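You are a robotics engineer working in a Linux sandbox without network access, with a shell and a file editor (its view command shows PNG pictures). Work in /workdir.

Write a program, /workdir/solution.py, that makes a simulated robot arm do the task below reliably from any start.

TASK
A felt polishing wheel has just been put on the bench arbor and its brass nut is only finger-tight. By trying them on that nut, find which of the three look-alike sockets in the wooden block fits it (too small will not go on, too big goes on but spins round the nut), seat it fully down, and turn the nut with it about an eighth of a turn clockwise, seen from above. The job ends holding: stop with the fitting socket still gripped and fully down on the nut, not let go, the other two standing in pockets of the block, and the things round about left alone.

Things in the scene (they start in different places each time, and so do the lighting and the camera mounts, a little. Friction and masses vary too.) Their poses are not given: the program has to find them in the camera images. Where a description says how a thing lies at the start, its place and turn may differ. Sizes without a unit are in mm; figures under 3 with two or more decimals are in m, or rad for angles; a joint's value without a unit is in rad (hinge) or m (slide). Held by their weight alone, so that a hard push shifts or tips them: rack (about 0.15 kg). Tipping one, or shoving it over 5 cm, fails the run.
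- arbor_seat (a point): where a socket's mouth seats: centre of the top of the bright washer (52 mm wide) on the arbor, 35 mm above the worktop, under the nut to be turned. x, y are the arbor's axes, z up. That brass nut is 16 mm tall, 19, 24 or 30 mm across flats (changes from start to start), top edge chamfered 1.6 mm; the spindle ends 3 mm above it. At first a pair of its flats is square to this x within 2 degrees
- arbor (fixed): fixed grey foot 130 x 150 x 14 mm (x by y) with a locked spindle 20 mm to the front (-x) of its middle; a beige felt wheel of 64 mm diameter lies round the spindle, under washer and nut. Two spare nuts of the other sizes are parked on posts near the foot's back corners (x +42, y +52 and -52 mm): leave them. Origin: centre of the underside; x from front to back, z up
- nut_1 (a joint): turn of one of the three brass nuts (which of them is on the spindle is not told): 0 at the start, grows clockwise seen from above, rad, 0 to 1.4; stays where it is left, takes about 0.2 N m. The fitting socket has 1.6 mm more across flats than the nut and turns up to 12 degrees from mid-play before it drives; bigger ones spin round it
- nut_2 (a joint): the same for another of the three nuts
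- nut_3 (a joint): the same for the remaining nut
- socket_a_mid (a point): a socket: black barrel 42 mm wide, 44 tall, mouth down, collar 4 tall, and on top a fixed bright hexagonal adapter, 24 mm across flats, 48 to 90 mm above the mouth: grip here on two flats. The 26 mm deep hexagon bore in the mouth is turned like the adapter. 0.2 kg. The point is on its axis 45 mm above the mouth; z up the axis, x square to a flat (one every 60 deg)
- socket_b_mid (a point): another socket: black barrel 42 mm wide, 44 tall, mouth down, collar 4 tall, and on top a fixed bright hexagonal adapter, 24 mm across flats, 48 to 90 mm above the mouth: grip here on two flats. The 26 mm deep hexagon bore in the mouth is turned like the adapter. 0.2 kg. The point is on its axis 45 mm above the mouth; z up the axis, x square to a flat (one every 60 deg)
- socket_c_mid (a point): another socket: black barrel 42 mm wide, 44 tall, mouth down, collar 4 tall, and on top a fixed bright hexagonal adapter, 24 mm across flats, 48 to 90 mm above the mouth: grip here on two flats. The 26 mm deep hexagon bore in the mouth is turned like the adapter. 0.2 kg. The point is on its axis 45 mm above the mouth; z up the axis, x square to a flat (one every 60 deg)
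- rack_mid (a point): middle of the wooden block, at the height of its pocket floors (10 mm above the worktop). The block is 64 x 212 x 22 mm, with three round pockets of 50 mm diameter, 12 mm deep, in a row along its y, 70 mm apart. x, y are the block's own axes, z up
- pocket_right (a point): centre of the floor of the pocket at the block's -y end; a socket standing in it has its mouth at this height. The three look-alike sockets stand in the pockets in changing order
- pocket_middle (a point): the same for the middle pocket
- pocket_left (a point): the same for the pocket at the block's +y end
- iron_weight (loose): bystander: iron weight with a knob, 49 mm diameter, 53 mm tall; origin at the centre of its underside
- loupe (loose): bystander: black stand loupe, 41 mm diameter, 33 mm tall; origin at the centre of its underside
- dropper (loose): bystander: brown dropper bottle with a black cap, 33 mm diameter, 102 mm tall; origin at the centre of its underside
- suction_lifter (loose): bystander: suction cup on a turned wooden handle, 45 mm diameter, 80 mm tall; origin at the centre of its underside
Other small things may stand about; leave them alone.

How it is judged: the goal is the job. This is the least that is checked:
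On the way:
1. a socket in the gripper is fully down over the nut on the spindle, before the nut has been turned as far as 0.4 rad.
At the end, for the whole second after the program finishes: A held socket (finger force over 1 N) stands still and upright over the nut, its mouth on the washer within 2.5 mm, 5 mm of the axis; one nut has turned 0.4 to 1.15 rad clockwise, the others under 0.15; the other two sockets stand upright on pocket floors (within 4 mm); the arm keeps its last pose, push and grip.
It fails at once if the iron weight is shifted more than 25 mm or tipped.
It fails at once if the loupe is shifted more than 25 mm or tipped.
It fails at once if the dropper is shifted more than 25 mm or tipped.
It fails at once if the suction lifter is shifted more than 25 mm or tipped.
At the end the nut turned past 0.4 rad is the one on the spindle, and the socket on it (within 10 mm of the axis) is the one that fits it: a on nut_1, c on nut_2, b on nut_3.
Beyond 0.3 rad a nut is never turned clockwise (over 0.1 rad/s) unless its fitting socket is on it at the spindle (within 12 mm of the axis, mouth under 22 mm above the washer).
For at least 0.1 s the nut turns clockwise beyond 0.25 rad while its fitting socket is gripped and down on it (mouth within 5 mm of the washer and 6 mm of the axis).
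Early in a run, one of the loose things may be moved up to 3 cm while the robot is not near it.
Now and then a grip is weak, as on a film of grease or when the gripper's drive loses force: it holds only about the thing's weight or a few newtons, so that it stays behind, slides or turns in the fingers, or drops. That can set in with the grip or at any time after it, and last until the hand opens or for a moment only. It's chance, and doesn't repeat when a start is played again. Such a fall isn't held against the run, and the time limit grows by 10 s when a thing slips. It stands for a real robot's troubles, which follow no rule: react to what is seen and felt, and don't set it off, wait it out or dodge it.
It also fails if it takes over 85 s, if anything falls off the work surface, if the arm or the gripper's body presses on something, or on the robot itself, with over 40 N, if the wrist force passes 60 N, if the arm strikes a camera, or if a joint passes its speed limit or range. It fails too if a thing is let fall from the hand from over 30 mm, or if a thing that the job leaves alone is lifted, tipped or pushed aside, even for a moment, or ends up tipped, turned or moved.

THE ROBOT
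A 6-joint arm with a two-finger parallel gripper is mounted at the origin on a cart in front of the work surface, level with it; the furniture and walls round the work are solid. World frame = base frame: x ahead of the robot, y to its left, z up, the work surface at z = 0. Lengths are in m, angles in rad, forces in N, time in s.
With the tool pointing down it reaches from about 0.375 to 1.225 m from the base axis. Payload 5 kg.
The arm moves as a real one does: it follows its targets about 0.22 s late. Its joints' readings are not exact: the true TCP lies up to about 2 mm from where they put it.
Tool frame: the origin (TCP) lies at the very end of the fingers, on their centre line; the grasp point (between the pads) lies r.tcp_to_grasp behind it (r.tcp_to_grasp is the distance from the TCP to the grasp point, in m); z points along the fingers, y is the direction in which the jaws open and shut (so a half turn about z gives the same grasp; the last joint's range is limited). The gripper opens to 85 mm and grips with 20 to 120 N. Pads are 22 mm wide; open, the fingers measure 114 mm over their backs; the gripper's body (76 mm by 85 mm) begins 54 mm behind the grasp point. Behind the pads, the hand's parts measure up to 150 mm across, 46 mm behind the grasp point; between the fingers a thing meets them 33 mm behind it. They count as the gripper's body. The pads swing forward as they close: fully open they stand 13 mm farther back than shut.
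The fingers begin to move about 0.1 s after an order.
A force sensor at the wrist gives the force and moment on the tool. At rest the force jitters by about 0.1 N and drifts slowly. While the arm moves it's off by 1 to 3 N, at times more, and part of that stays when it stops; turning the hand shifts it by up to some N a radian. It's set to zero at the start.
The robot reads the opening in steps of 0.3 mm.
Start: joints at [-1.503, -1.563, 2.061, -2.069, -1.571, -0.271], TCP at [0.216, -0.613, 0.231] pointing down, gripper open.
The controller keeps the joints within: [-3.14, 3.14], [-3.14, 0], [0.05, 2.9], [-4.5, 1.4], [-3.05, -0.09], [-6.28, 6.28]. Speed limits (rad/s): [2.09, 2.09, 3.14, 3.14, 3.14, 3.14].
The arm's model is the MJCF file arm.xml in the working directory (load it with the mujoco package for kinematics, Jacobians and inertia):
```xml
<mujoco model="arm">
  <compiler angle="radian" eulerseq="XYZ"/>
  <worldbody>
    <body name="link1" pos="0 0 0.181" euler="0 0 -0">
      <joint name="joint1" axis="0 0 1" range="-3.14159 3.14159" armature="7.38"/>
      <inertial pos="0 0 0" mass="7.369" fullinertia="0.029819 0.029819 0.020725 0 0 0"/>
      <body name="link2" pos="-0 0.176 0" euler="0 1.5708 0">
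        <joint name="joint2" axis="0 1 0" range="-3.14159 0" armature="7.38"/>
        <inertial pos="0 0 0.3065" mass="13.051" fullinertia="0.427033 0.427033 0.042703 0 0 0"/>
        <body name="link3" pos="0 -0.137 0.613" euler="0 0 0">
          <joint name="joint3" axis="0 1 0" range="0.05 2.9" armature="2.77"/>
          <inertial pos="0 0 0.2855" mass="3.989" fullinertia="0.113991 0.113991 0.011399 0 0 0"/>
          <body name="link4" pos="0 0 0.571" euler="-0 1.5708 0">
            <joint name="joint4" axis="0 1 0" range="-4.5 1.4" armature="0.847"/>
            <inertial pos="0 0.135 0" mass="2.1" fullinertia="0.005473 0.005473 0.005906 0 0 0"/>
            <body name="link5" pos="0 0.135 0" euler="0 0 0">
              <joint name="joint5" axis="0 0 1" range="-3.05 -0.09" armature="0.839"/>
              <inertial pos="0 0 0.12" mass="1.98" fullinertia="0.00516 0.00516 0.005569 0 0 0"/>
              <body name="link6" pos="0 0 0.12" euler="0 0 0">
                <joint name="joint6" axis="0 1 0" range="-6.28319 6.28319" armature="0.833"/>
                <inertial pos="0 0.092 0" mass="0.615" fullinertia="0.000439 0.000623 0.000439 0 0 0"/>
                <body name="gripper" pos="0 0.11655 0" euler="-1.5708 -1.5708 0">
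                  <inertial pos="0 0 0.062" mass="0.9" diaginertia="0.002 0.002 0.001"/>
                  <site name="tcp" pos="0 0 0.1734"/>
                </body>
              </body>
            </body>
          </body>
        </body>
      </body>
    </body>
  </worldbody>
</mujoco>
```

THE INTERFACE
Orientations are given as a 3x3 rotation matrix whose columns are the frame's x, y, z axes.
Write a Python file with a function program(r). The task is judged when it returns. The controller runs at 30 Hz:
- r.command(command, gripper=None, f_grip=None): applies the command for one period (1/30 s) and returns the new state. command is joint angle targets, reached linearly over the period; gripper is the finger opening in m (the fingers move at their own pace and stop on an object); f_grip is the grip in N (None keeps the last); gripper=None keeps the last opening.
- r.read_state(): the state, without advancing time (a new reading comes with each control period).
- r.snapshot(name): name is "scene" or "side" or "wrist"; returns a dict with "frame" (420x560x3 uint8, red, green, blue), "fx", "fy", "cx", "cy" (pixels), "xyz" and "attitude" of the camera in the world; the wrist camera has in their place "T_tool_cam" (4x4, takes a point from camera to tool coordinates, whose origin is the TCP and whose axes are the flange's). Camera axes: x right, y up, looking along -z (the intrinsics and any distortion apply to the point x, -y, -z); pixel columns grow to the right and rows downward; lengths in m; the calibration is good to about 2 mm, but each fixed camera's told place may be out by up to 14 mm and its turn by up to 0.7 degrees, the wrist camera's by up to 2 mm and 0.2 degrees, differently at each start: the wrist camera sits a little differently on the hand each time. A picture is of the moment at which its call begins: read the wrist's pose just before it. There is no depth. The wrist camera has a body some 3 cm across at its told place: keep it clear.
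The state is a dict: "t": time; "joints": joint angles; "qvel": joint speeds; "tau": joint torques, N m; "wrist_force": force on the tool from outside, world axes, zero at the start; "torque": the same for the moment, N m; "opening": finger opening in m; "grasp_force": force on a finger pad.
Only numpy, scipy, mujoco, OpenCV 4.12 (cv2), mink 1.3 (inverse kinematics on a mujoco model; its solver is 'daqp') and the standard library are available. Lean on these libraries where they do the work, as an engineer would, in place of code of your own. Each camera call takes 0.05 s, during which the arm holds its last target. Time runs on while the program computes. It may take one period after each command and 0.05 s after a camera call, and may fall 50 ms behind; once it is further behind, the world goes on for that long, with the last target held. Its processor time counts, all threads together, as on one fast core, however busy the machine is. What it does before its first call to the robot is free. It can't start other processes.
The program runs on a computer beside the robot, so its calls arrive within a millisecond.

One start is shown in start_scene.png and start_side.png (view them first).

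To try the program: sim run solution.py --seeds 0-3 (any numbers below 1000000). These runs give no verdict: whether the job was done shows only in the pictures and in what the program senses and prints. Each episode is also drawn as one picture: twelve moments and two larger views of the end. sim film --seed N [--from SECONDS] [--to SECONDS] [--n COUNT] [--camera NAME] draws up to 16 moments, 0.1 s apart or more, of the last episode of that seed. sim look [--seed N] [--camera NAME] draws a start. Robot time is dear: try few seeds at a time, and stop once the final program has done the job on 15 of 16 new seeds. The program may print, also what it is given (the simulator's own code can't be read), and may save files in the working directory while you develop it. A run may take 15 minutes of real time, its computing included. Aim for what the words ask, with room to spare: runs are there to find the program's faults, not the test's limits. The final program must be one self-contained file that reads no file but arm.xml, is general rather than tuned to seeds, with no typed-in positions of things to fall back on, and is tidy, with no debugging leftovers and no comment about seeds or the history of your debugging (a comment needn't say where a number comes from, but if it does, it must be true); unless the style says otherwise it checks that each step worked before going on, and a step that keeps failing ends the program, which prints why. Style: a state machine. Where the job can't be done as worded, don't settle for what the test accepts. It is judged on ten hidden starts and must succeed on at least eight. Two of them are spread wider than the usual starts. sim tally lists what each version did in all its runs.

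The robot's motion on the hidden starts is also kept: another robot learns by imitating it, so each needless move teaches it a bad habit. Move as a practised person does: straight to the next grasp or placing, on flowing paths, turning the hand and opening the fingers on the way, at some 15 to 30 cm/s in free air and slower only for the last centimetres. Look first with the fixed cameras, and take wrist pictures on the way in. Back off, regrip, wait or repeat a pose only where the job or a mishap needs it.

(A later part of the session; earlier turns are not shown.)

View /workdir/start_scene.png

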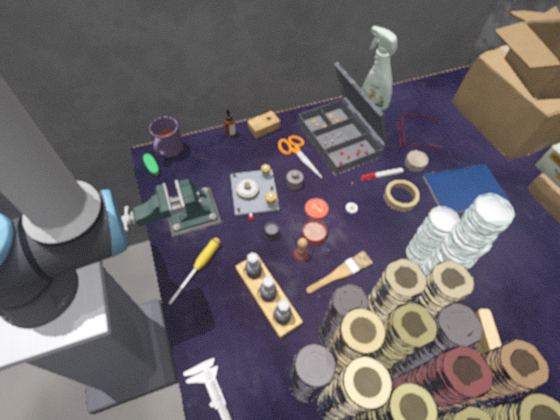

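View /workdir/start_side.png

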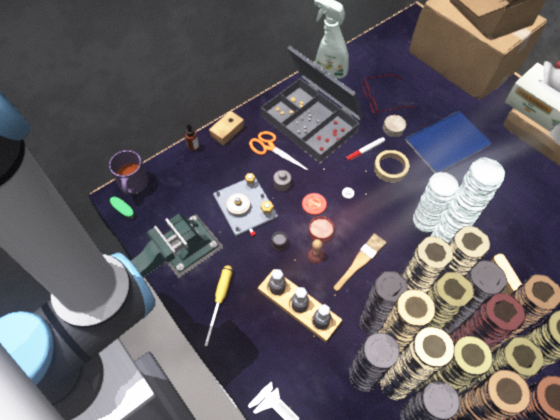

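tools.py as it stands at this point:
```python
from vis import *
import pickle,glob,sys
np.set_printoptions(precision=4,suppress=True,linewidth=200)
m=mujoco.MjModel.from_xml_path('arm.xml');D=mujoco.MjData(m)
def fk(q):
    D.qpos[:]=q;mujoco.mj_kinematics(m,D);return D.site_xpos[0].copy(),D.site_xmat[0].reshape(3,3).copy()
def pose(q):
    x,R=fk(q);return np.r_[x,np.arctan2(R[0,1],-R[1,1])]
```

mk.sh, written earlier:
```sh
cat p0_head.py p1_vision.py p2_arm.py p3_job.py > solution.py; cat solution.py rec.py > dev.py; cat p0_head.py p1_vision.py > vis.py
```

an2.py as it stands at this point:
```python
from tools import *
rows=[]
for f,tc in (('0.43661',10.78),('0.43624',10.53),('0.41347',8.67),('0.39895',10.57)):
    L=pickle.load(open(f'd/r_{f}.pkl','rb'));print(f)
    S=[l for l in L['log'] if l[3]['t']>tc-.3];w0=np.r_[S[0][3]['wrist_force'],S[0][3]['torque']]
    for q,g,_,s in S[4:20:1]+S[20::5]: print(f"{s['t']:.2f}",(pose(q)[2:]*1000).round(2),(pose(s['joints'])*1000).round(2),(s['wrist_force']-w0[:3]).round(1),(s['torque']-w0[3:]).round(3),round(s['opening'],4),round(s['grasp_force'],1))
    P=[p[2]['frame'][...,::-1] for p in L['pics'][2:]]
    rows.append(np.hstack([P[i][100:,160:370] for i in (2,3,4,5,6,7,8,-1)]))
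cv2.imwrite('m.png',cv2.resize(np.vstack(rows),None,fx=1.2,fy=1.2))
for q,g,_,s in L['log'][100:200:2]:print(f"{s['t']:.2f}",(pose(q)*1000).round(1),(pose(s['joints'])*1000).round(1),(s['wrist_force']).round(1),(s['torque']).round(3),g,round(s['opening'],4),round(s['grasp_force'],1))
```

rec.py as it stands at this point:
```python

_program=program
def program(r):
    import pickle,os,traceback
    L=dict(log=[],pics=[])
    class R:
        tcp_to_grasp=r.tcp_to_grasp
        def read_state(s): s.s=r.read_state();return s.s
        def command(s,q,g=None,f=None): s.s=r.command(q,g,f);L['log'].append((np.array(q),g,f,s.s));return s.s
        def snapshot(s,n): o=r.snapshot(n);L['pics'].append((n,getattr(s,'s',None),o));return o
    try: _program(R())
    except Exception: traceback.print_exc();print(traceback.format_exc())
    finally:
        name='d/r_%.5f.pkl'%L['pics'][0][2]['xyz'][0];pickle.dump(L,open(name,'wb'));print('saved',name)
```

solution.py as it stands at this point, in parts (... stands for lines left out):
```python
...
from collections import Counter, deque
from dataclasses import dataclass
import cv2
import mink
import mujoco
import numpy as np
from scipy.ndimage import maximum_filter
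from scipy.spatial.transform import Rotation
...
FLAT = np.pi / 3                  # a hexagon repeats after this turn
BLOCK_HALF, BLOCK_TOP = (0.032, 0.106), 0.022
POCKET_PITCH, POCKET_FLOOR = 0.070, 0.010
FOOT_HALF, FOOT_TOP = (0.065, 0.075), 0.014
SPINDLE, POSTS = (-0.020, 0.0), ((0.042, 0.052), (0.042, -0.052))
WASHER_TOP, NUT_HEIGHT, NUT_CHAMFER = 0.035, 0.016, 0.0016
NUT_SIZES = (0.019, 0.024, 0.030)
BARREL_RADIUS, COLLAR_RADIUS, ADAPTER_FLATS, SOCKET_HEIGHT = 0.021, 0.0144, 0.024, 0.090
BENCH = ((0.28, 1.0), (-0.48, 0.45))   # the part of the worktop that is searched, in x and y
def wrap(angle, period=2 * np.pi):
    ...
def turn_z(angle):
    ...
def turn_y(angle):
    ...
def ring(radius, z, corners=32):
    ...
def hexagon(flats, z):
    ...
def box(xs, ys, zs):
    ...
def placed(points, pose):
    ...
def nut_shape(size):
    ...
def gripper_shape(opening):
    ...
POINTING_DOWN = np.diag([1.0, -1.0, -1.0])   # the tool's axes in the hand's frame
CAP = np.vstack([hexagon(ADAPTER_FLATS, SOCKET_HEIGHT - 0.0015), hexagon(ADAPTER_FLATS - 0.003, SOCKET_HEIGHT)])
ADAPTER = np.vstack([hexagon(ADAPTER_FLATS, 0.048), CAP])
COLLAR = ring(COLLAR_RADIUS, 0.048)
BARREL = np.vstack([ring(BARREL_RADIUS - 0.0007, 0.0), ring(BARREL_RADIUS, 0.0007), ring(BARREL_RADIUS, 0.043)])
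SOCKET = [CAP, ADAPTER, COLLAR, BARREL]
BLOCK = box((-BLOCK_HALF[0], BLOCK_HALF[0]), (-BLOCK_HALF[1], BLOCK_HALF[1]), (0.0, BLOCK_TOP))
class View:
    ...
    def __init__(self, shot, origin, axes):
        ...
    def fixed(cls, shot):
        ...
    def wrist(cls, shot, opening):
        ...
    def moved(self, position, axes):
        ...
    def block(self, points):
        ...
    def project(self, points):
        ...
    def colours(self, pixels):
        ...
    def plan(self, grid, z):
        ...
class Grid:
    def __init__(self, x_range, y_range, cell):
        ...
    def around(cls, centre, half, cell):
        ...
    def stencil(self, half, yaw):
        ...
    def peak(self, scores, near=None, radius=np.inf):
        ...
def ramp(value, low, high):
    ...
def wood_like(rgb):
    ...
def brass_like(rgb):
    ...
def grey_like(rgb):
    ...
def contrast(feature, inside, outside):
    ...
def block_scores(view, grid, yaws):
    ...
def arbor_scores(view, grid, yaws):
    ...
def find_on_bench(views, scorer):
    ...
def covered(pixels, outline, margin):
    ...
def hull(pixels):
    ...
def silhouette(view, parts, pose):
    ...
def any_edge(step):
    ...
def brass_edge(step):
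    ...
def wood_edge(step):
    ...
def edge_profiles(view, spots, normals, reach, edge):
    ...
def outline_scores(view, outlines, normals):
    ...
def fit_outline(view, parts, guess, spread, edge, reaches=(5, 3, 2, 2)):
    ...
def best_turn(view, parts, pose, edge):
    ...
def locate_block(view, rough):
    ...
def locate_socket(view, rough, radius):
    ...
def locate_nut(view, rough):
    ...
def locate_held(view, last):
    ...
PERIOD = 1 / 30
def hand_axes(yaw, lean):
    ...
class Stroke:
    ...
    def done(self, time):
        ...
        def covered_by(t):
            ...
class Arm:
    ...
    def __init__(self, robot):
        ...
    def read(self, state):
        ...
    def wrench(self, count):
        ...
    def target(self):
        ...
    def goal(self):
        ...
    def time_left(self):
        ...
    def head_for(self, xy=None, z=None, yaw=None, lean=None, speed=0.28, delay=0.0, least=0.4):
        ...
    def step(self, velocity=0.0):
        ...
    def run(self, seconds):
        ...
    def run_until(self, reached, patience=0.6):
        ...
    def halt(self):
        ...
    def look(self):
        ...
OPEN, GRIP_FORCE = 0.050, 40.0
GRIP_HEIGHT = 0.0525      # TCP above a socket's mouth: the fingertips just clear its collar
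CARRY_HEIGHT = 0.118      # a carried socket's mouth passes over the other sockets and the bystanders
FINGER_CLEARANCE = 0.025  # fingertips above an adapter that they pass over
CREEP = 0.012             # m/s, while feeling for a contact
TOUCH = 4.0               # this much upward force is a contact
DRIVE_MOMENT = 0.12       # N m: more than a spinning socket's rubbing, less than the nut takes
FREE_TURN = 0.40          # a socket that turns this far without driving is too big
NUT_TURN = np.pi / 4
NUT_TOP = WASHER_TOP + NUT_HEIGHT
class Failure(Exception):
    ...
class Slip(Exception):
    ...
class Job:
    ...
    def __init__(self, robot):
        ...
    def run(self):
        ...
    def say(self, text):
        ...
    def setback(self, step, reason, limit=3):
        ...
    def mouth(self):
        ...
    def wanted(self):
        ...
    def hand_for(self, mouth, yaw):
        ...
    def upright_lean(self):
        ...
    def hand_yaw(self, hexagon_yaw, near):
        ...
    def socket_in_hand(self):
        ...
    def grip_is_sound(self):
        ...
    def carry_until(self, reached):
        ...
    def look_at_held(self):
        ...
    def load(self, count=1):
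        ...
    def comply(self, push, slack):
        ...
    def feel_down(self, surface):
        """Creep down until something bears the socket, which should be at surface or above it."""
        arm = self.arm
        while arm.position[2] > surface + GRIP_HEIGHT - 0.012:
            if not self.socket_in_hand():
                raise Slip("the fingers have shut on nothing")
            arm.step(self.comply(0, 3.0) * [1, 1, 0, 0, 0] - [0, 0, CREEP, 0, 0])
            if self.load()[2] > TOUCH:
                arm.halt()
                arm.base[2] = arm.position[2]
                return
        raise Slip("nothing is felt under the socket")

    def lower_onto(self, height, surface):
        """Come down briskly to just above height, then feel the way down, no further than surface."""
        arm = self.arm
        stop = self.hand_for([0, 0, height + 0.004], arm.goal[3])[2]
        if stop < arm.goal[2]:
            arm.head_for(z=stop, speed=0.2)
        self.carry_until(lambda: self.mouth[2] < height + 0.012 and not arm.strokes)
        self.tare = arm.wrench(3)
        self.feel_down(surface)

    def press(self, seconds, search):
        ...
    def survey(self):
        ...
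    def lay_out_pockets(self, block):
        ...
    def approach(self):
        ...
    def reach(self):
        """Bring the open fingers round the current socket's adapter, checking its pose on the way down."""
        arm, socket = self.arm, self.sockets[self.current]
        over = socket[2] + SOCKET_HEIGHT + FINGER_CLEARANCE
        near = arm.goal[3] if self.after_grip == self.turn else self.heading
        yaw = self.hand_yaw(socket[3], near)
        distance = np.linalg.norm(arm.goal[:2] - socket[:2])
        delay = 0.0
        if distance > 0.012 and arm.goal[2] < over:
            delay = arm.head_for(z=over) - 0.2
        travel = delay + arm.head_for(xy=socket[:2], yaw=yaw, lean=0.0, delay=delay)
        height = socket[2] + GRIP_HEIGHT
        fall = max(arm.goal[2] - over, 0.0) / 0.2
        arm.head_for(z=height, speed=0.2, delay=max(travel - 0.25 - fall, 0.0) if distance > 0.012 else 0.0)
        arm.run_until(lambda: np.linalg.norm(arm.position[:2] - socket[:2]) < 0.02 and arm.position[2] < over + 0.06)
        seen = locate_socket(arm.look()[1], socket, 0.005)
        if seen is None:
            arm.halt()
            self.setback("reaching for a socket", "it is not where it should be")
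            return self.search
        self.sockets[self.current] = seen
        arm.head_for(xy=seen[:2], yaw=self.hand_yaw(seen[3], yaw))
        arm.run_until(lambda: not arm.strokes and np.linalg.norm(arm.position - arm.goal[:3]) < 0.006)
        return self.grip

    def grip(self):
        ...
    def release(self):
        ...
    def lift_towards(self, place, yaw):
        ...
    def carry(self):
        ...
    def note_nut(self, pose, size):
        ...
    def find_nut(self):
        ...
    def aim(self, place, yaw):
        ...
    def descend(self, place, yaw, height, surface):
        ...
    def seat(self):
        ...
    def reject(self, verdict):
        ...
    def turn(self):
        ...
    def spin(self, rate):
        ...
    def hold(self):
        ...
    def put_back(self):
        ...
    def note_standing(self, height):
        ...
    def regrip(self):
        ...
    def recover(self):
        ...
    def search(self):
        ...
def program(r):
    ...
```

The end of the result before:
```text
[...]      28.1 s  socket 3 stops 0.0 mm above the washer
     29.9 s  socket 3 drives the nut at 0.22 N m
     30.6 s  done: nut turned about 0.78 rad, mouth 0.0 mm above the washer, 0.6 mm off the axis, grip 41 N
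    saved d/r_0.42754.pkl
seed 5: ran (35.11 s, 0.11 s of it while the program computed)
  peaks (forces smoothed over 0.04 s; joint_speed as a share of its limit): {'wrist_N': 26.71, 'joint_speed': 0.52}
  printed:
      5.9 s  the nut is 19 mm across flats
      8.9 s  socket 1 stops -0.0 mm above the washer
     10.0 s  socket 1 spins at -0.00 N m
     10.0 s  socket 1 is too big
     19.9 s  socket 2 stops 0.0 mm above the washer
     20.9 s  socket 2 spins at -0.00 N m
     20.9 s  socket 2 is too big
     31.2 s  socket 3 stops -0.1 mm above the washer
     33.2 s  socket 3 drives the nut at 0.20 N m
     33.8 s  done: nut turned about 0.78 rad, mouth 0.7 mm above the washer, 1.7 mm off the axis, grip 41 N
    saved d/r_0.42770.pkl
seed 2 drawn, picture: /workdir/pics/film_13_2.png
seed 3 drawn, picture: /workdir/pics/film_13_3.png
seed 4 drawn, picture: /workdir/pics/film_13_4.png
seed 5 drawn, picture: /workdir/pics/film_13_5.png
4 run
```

```bash
cd /workdir; cat > an4.py <<'E'
from tools import *
L=pickle.load(open(f'd/r_{sys.argv[1]}.pkl','rb'))
if len(sys.argv)>2:
  for q,g,_,s in [l for l in L['log'] if float(sys.argv[2])<l[3]['t']<float(sys.argv[3])][::int(sys.argv[4])]:print(f"{s['t']:.2f}",(pose(q)*1000).round(1),(pose(s['joints'])*1000).round(1),(s['wrist_force']).round(1),(s['torque']).round(2),g,round(s['opening'],4),round(s['grasp_force'],1))
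else:
  F=np.array([np.linalg.norm(l[3]['wrist_force']) for l in L['log']]);print([(round(L['log'][i][3]['t'],2),int(F[i])) for i in range(1,len(F)-1) if F[i]>16 and F[i]>=F[max(0,i-5):i+6].max()])
  P=np.array([pose(l[3]['joints']) for l in L['log']]);t=np.array([l[3]['t'] for l in L['log']])
  v=np.linalg.norm(np.diff(P[:,:3],axis=0),axis=1)/np.diff(t);im=np.full((700,1900,3),255,np.uint8)
  for y,c in((v*1000,(0,0,255)),(P[1:,2]*1000+400,(0,140,0)),(np.array([l[3]['opening'] for l in L['log']])[1:]*1000+330,(255,0,0))): cv2.polylines(im,[np.c_[t[1:]*1900/t[-1],699-y].astype(np.int32)],False,c)
  for k in range(int(t[-1])): cv2.putText(im,str(k),(int(k*1900/t[-1]),12),0,.4,(0,0,0))
  cv2.imwrite('m.png',im)
E
for f in 0.42190 0.42754 0.42770 0.40975; do python an4.py $f; done
```

View /workdir/m.png

View /workdir/pics/film_13_2.png

```text
[(11.74, 19), (18.91, 29)]
[(8.07, 17), (11.8, 28), (21.15, 23), (28.25, 20)]
[(8.99, 24), (13.24, 26), (19.94, 23), (24.36, 22), (31.29, 31)]
[(11.57, 28), (16.93, 16), (20.66, 31), (27.69, 54)]
```

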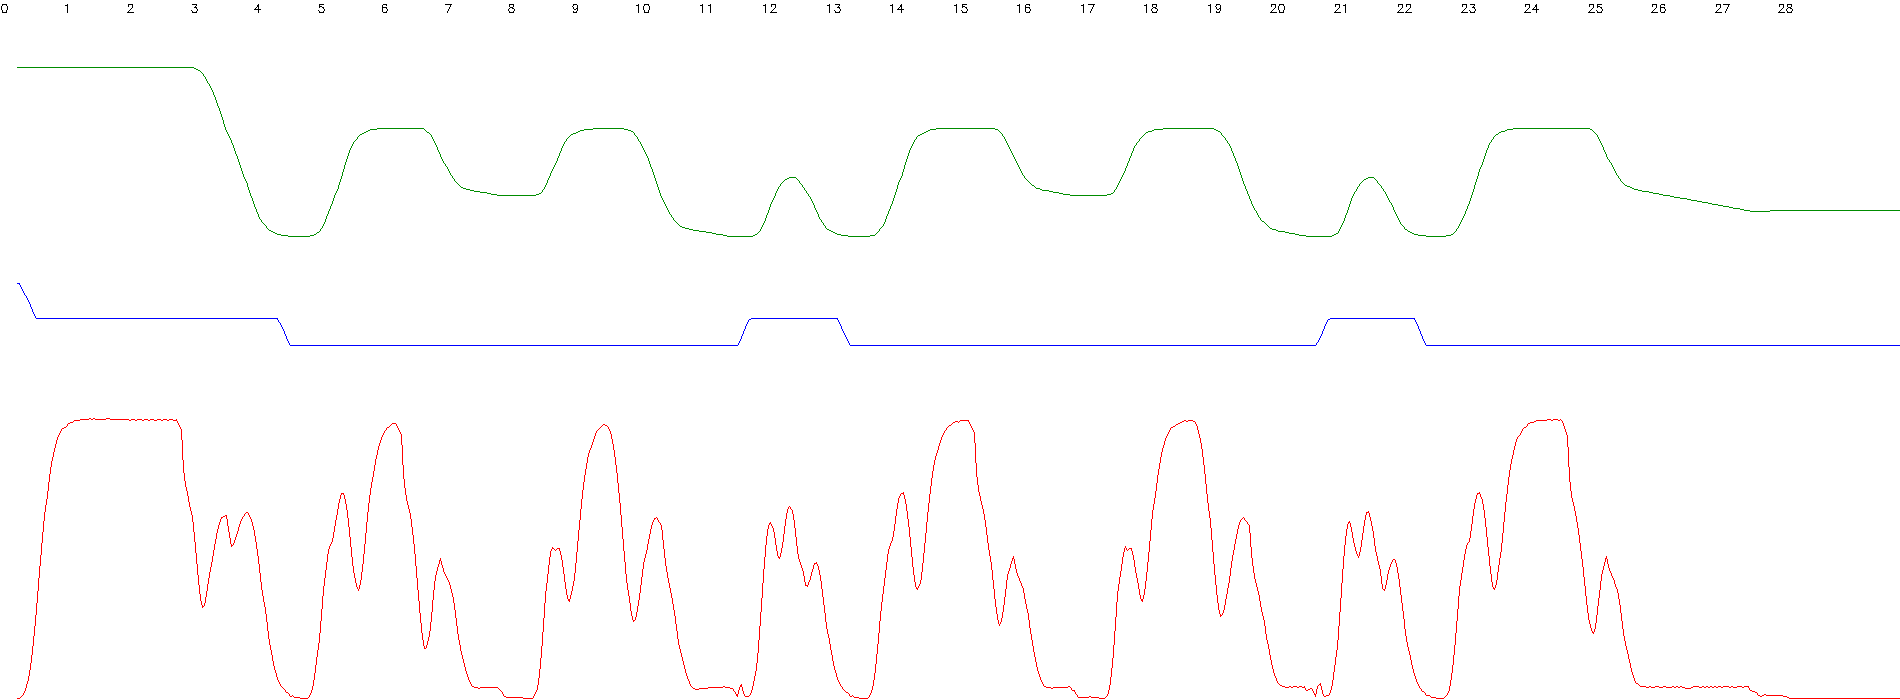

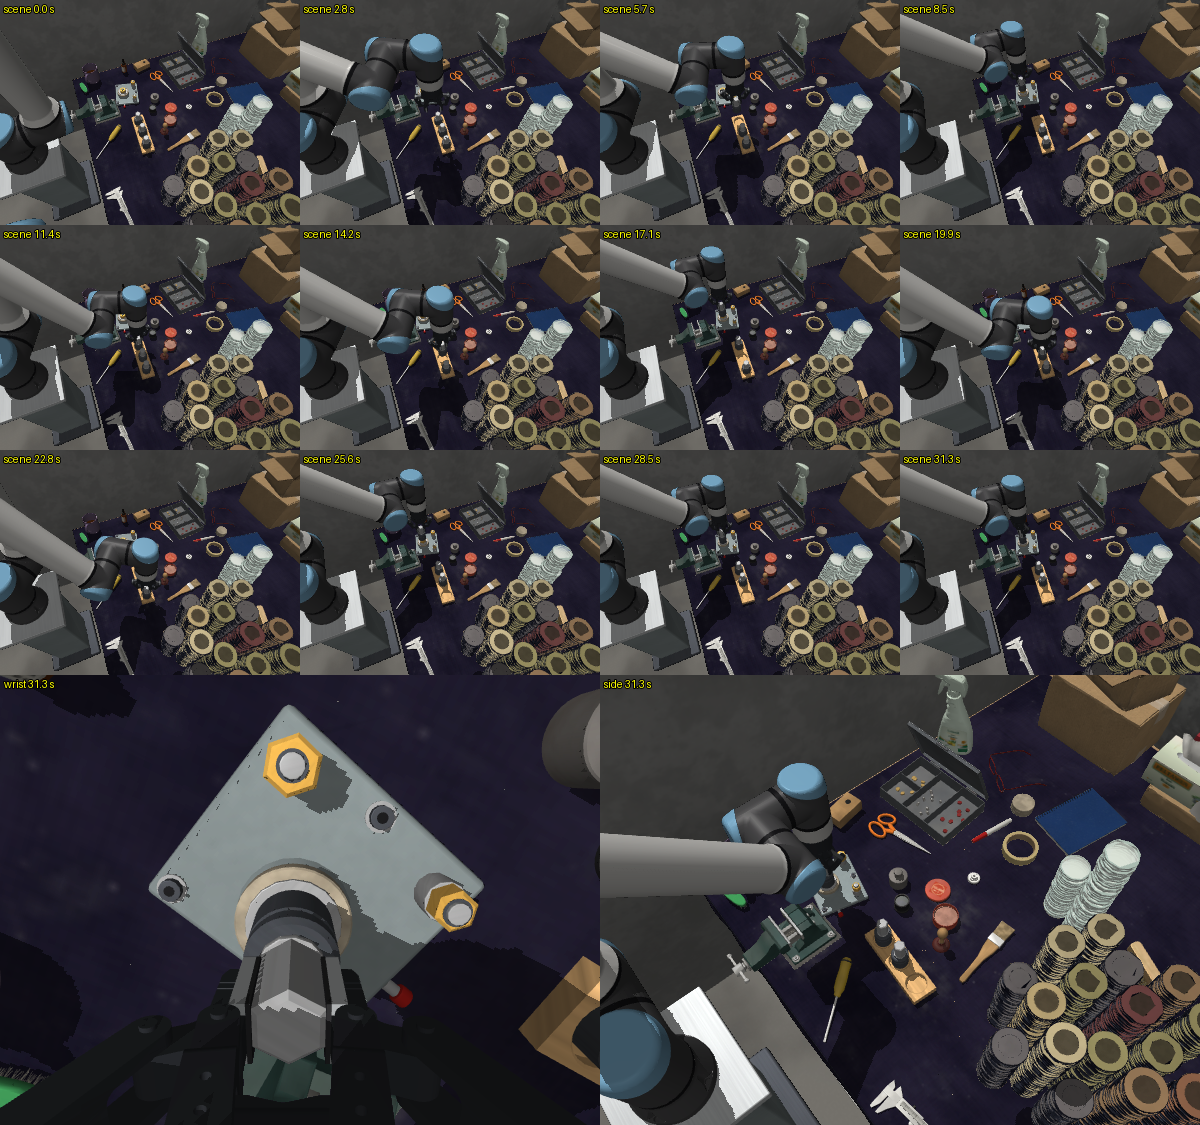

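```bash
cd /workdir; python an4.py 0.40975 10.5 11.8 1; python - <<'E'
s=open('p3_job.py').read()
s=s.replace('''                arm.halt()
                arm.base[2] = arm.position[2]
                return
''','''                self.stop_on_contact()
                return
''')
a=s.index("    def lower_onto");b=s.index("    def press")
s=s[:a]+'''    def stop_on_contact(self):
        """The targets run ahead of the arm, so take them back to where it is."""
        self.arm.halt()
        self.arm.base[2] = self.arm.position[2] + 0.0002
        self.arm.step()

'''+s[b:]
open('p3_job.py','w').write(s)
E
sh mk.sh
cat > drop.sh <<'E'
# usage: drop.sh grip_index seconds_after ticks seeds
sed "s/def command(s,q,g=None,f=None): /n=0;t0=None;prev=1;left=$3\n        def command(s,q,g=None,f=None):\n            if g==0 and s.prev!=0:\n                s.n+=1\n                if s.n==$1: s.t0=s.s['t']\n            s.prev=g\n            if s.t0 and g==0 and s.s['t']>s.t0+$2 and s.left>0: s.left-=1;g=${5:-0.0255}\n            /" rec.py | cat solution.py - > dd_$1_$2_$3.py
sim run dd_$1_$2_$3.py --seeds $4 | grep -v 'drawn\|^[0-9] run'
E
sh drop.sh 1 1.0 8 2 > o1 & sh drop.sh 1 1.3 8 4 > o2 &  sh drop.sh 1 1.6 8 5 >o3 & sh drop.sh 1 2.0 8 3 > o4; wait; cat o1 o2 o3 o4
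python -c "
import pickle,cv2,numpy as np
cv2.imwrite('m.png',np.vstack([np.hstack([pickle.load(open(f'd/r_{f}.pkl','rb'))['pics'][i][2]['frame'][...,::-1] for f in ('0.40975','0.42754','0.42770','0.42190')]) for i in (-2,-1)]))"
```

View /workdir/m.png

```text
10.53 [ 565.4  -29.5   69.1 1695.2] [ 565.6  -29.6   88.6 1695.1] [-3.1  2.3 -2.8] [-0.   -0.05  0.04] 0.0 0.0234 40.8
10.56 [ 565.4  -29.5   68.3 1695.2] [ 565.6  -29.6   84.9 1695.1] [-3.2  1.8 -3. ] [-0.02 -0.04  0.04] 0.0 0.0234 40.8
10.59 [ 565.4  -29.4   68.  1695.2] [ 565.5  -29.6   81.6 1695.1] [-3.3  1.9 -3. ] [-0.01 -0.03  0.03] 0.0 0.0234 40.8
10.62 [ 565.4  -29.3   68.  1695.2] [ 565.4  -29.5   78.8 1695.1] [-3.   2.1 -3.4] [-0.   -0.04  0.04] 0.0 0.0234 40.8
10.66 [ 565.4  -29.2   68.1 1695.2] [ 565.3  -29.5   76.4 1695.2] [-2.5  2.5 -3.5] [ 0.   -0.03  0.03] 0.0 0.0234 40.8
10.69 [ 565.4  -29.2   68.1 1695.2] [ 565.3  -29.4   74.5 1695.2] [-2.4  2.9 -2.6] [-0.02 -0.03  0.04] 0.0 0.0234 40.8
10.72 [ 565.4  -29.2   68.1 1695.2] [ 565.2  -29.4   72.9 1695.2] [-3.   2.6 -2.9] [-0.   -0.04  0.02] 0.0 0.0234 40.8
10.76 [ 565.4  -29.2   68.1 1695.2] [ 565.2  -29.3   71.7 1695.2] [-3.1  2.2 -2.9] [-0.01 -0.03  0.02] 0.0 0.0234 40.8
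10.79 [ 565.4  -29.2   68.1 1695.2] [ 565.2  -29.3   70.8 1695.2] [-3.3  1.7 -2.5] [-0.01 -0.04  0.04] 0.0 0.0234 40.8
10.82 [ 565.4  -29.2   68.1 1695.2] [ 565.2  -29.2   70.1 1695.2] [-3.4  1.6 -2.5] [-0.   -0.03  0.02] 0.0 0.0234 40.8
10.86 [ 565.4  -29.2   67.7 1695.2] [ 565.2  -29.2   69.6 1695.2] [-3.6  1.7 -2.1] [ 0.   -0.04  0.03] 0.0 0.0234 40.8
10.89 [ 565.4  -29.2   67.3 1695.2] [ 565.2  -29.2   69.2 1695.2] [-3.4  1.7 -2. ] [ 0.01 -0.03  0.02] 0.0 0.0234 40.8
10.93 [ 565.4  -29.2   66.9 1695.2] [ 565.2  -29.2   68.8 1695.2] [-3.2  1.4 -2.1] [ 0.   -0.04  0.02] 0.0 0.0234 40.8
10.96 [ 565.4  -29.2   66.5 1695.2] [ 565.2  -29.2   68.5 1695.2] [-3.   1.4 -2.2] [-0.   -0.03  0.02] 0.0 0.0234 40.8
10.99 [ 565.4  -29.2   66.1 1695.2] [ 565.2  -29.1   68.2 1695.2] [-2.9  1.5 -2.3] [-0.01 -0.02  0.01] 0.0 0.0234 40.8
11.03 [ 565.4  -29.2   65.7 1695.2] [ 565.3  -29.1   67.8 1695.2] [-3.3  1.5 -2. ] [ 0.01 -0.03  0.02] 0.0 0.0234 40.8
11.06 [ 565.4  -29.2   65.3 1695.2] [ 565.3  -29.1   67.5 1695.2] [-3.3  1.6 -2.1] [-0.   -0.04  0.03] 0.0 0.0234 40.8
11.09 [ 565.4  -29.2   64.9 1695.2] [ 565.3  -29.1   67.1 1695.2] [-3.3  1.8 -2.1] [ 0.   -0.04  0.04] 0.0 0.0234 40.8
11.12 [ 565.4  -29.2   64.5 1695.2] [ 565.3  -29.1   66.8 1695.2] [-3.3  1.9 -1.9] [ 0.   -0.04  0.03] 0.0 0.0234 40.8
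11.16 [ 565.4  -29.2   64.1 1695.2] [ 565.2  -29.1   66.4 1695.2] [-3.2  2.1 -2. ] [ 0.01 -0.03  0.03] 0.0 0.0234 40.8
11.19 [ 565.4  -29.2   63.7 1695.2] [ 565.3  -29.1   66.  1695.2] [-3.3  1.7 -1.8] [-0.   -0.03  0.03] 0.0 0.0234 40.8
11.22 [ 565.4  -29.2   63.3 1695.2] [ 565.3  -29.1   65.6 1695.2] [-3.1  1.7 -1.8] [-0.01 -0.03  0.03] 0.0 0.0234 40.8
11.26 [ 565.4  -29.2   62.9 1695.2] [ 565.3  -29.1   65.2 1695.2] [-3.2  1.9 -2. ] [-0.02 -0.03  0.04] 0.0 0.0234 40.8
11.29 [ 565.4  -29.2   62.5 1695.2] [ 565.2  -29.1   64.8 1695.2] [-3.4  2.1 -1.7] [ 0.01 -0.03  0.03] 0.0 0.0234 40.8
11.32 [ 565.4  -29.2   62.1 1695.2] [ 565.3  -29.1   64.5 1695.2] [-3.6  1.7 -2. ] [-0.01 -0.04  0.03] 0.0 0.0234 40.8
11.36 [ 565.4  -29.2   61.7 1695.2] [ 565.3  -29.1   64.1 1695.2] [-3.5  1.5 -2.2] [-0.01 -0.04  0.04] 0.0 0.0234 40.8
11.39 [ 565.4  -29.2   61.3 1695.2] [ 565.2  -29.1   63.7 1695.2] [-3.7  1.5 -2. ] [ 0.01 -0.03  0.03] 0.0 0.0234 40.8
11.43 [ 565.4  -29.2   60.9 1695.2] [ 565.2  -29.1   63.3 1695.2] [-3.4  2.  -1.8] [-0.02 -0.03  0.03] 0.0 0.0234 40.8
11.46 [ 565.4  -29.2   60.5 1695.2] [ 565.3  -29.1   62.9 1695.2] [-8.6  2.6 12.9] [0.22 1.3  0.02] 0.0 0.0234 42.8
11.54 [ 565.4  -29.2   62.9 1695.2] [ 566.1  -29.4   62.7 1695.3] [-9.9  3.6 26.3] [0.65 1.89 0.02] 0.05 0.0234 44.2
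11.57 [ 565.4  -29.2   62.9 1695.2] [ 566.3  -29.5   62.7 1695.3] [-9.7  3.9 26.3] [0.67 1.86 0.02] 0.05 0.0234 44.4
11.61 [ 565.4  -29.2   62.9 1695.2] [ 566.4  -29.5   62.8 1695.3] [-8.6  4.  21. ] [0.57 1.43 0.03] 0.05 0.0234 43.9
11.64 [ 565.4  -29.2   62.9 1695.2] [ 566.1  -29.4   62.6 1695.3] [-3.7  2.  -0.7] [-0.    0.01  0.03] 0.05 0.0269 0.0
11.68 [ 565.4  -29.2   62.9 1695.2] [ 565.7  -29.3   62.3 1695.2] [-3.9  1.6 -0.5] [0.01 0.02 0.03] 0.05 0.0317 0.0
11.71 [ 565.4  -29.2   62.9 1695.2] [ 565.5  -29.2   62.3 1695.2] [-3.3  1.7  0. ] [ 0.01 -0.01  0.02] 0.05 0.0367 0.0
11.74 [ 565.4  -29.2   63.  1695.2] [ 565.4  -29.2   62.4 1695.2] [-3.3  1.8  0.2] [-0.   -0.02  0.04] 0.05 0.0417 0.0
11.78 [ 565.4  -29.2   64.  1695.2] [ 565.4  -29.2   62.5 1695.2] [-3.1  1.8  0.2] [ 0.01 -0.03  0.02] 0.05 0.0468 0.0
seed 2: ran (9.09 s, 0.06 s of it while the program computed)
  peaks (forces smoothed over 0.04 s; joint_speed as a share of its limit): {'wrist_N': 9.07, 'joint_speed': 0.28}
  printed:
      5.7 s  keeping hold of the socket: the fingers have shut on nothing
    giving up: todo
    saved d/r_0.40975.pkl
seed 4: ran (9.42 s, 0.12 s of it while the program computed)
  peaks (forces smoothed over 0.04 s; joint_speed as a share of its limit): {'wrist_N': 8.4, 'joint_speed': 0.33}
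  printed:
      6.0 s  keeping hold of the socket: the fingers have shut on nothing
    giving up: todo
    saved d/r_0.42754.pkl
seed 5: ran (9.34 s, 0.06 s of it while the program computed)
  peaks (forces smoothed over 0.04 s; joint_speed as a share of its limit): {'wrist_N': 9.38, 'joint_speed': 0.37}
  printed:
      5.9 s  keeping hold of the socket: the socket is not to be seen between the fingers
    giving up: todo
    saved d/r_0.42770.pkl
seed 3: ran (9.74 s, 0.06 s of it while the program computed)
  peaks (forces smoothed over 0.04 s; joint_speed as a share of its limit): {'wrist_N': 7.6, 'joint_speed': 0.32}
  printed:
      6.3 s  keeping hold of the socket: the socket is not to be seen between the fingers
    giving up: todo
    saved d/r_0.42190.pkl
```

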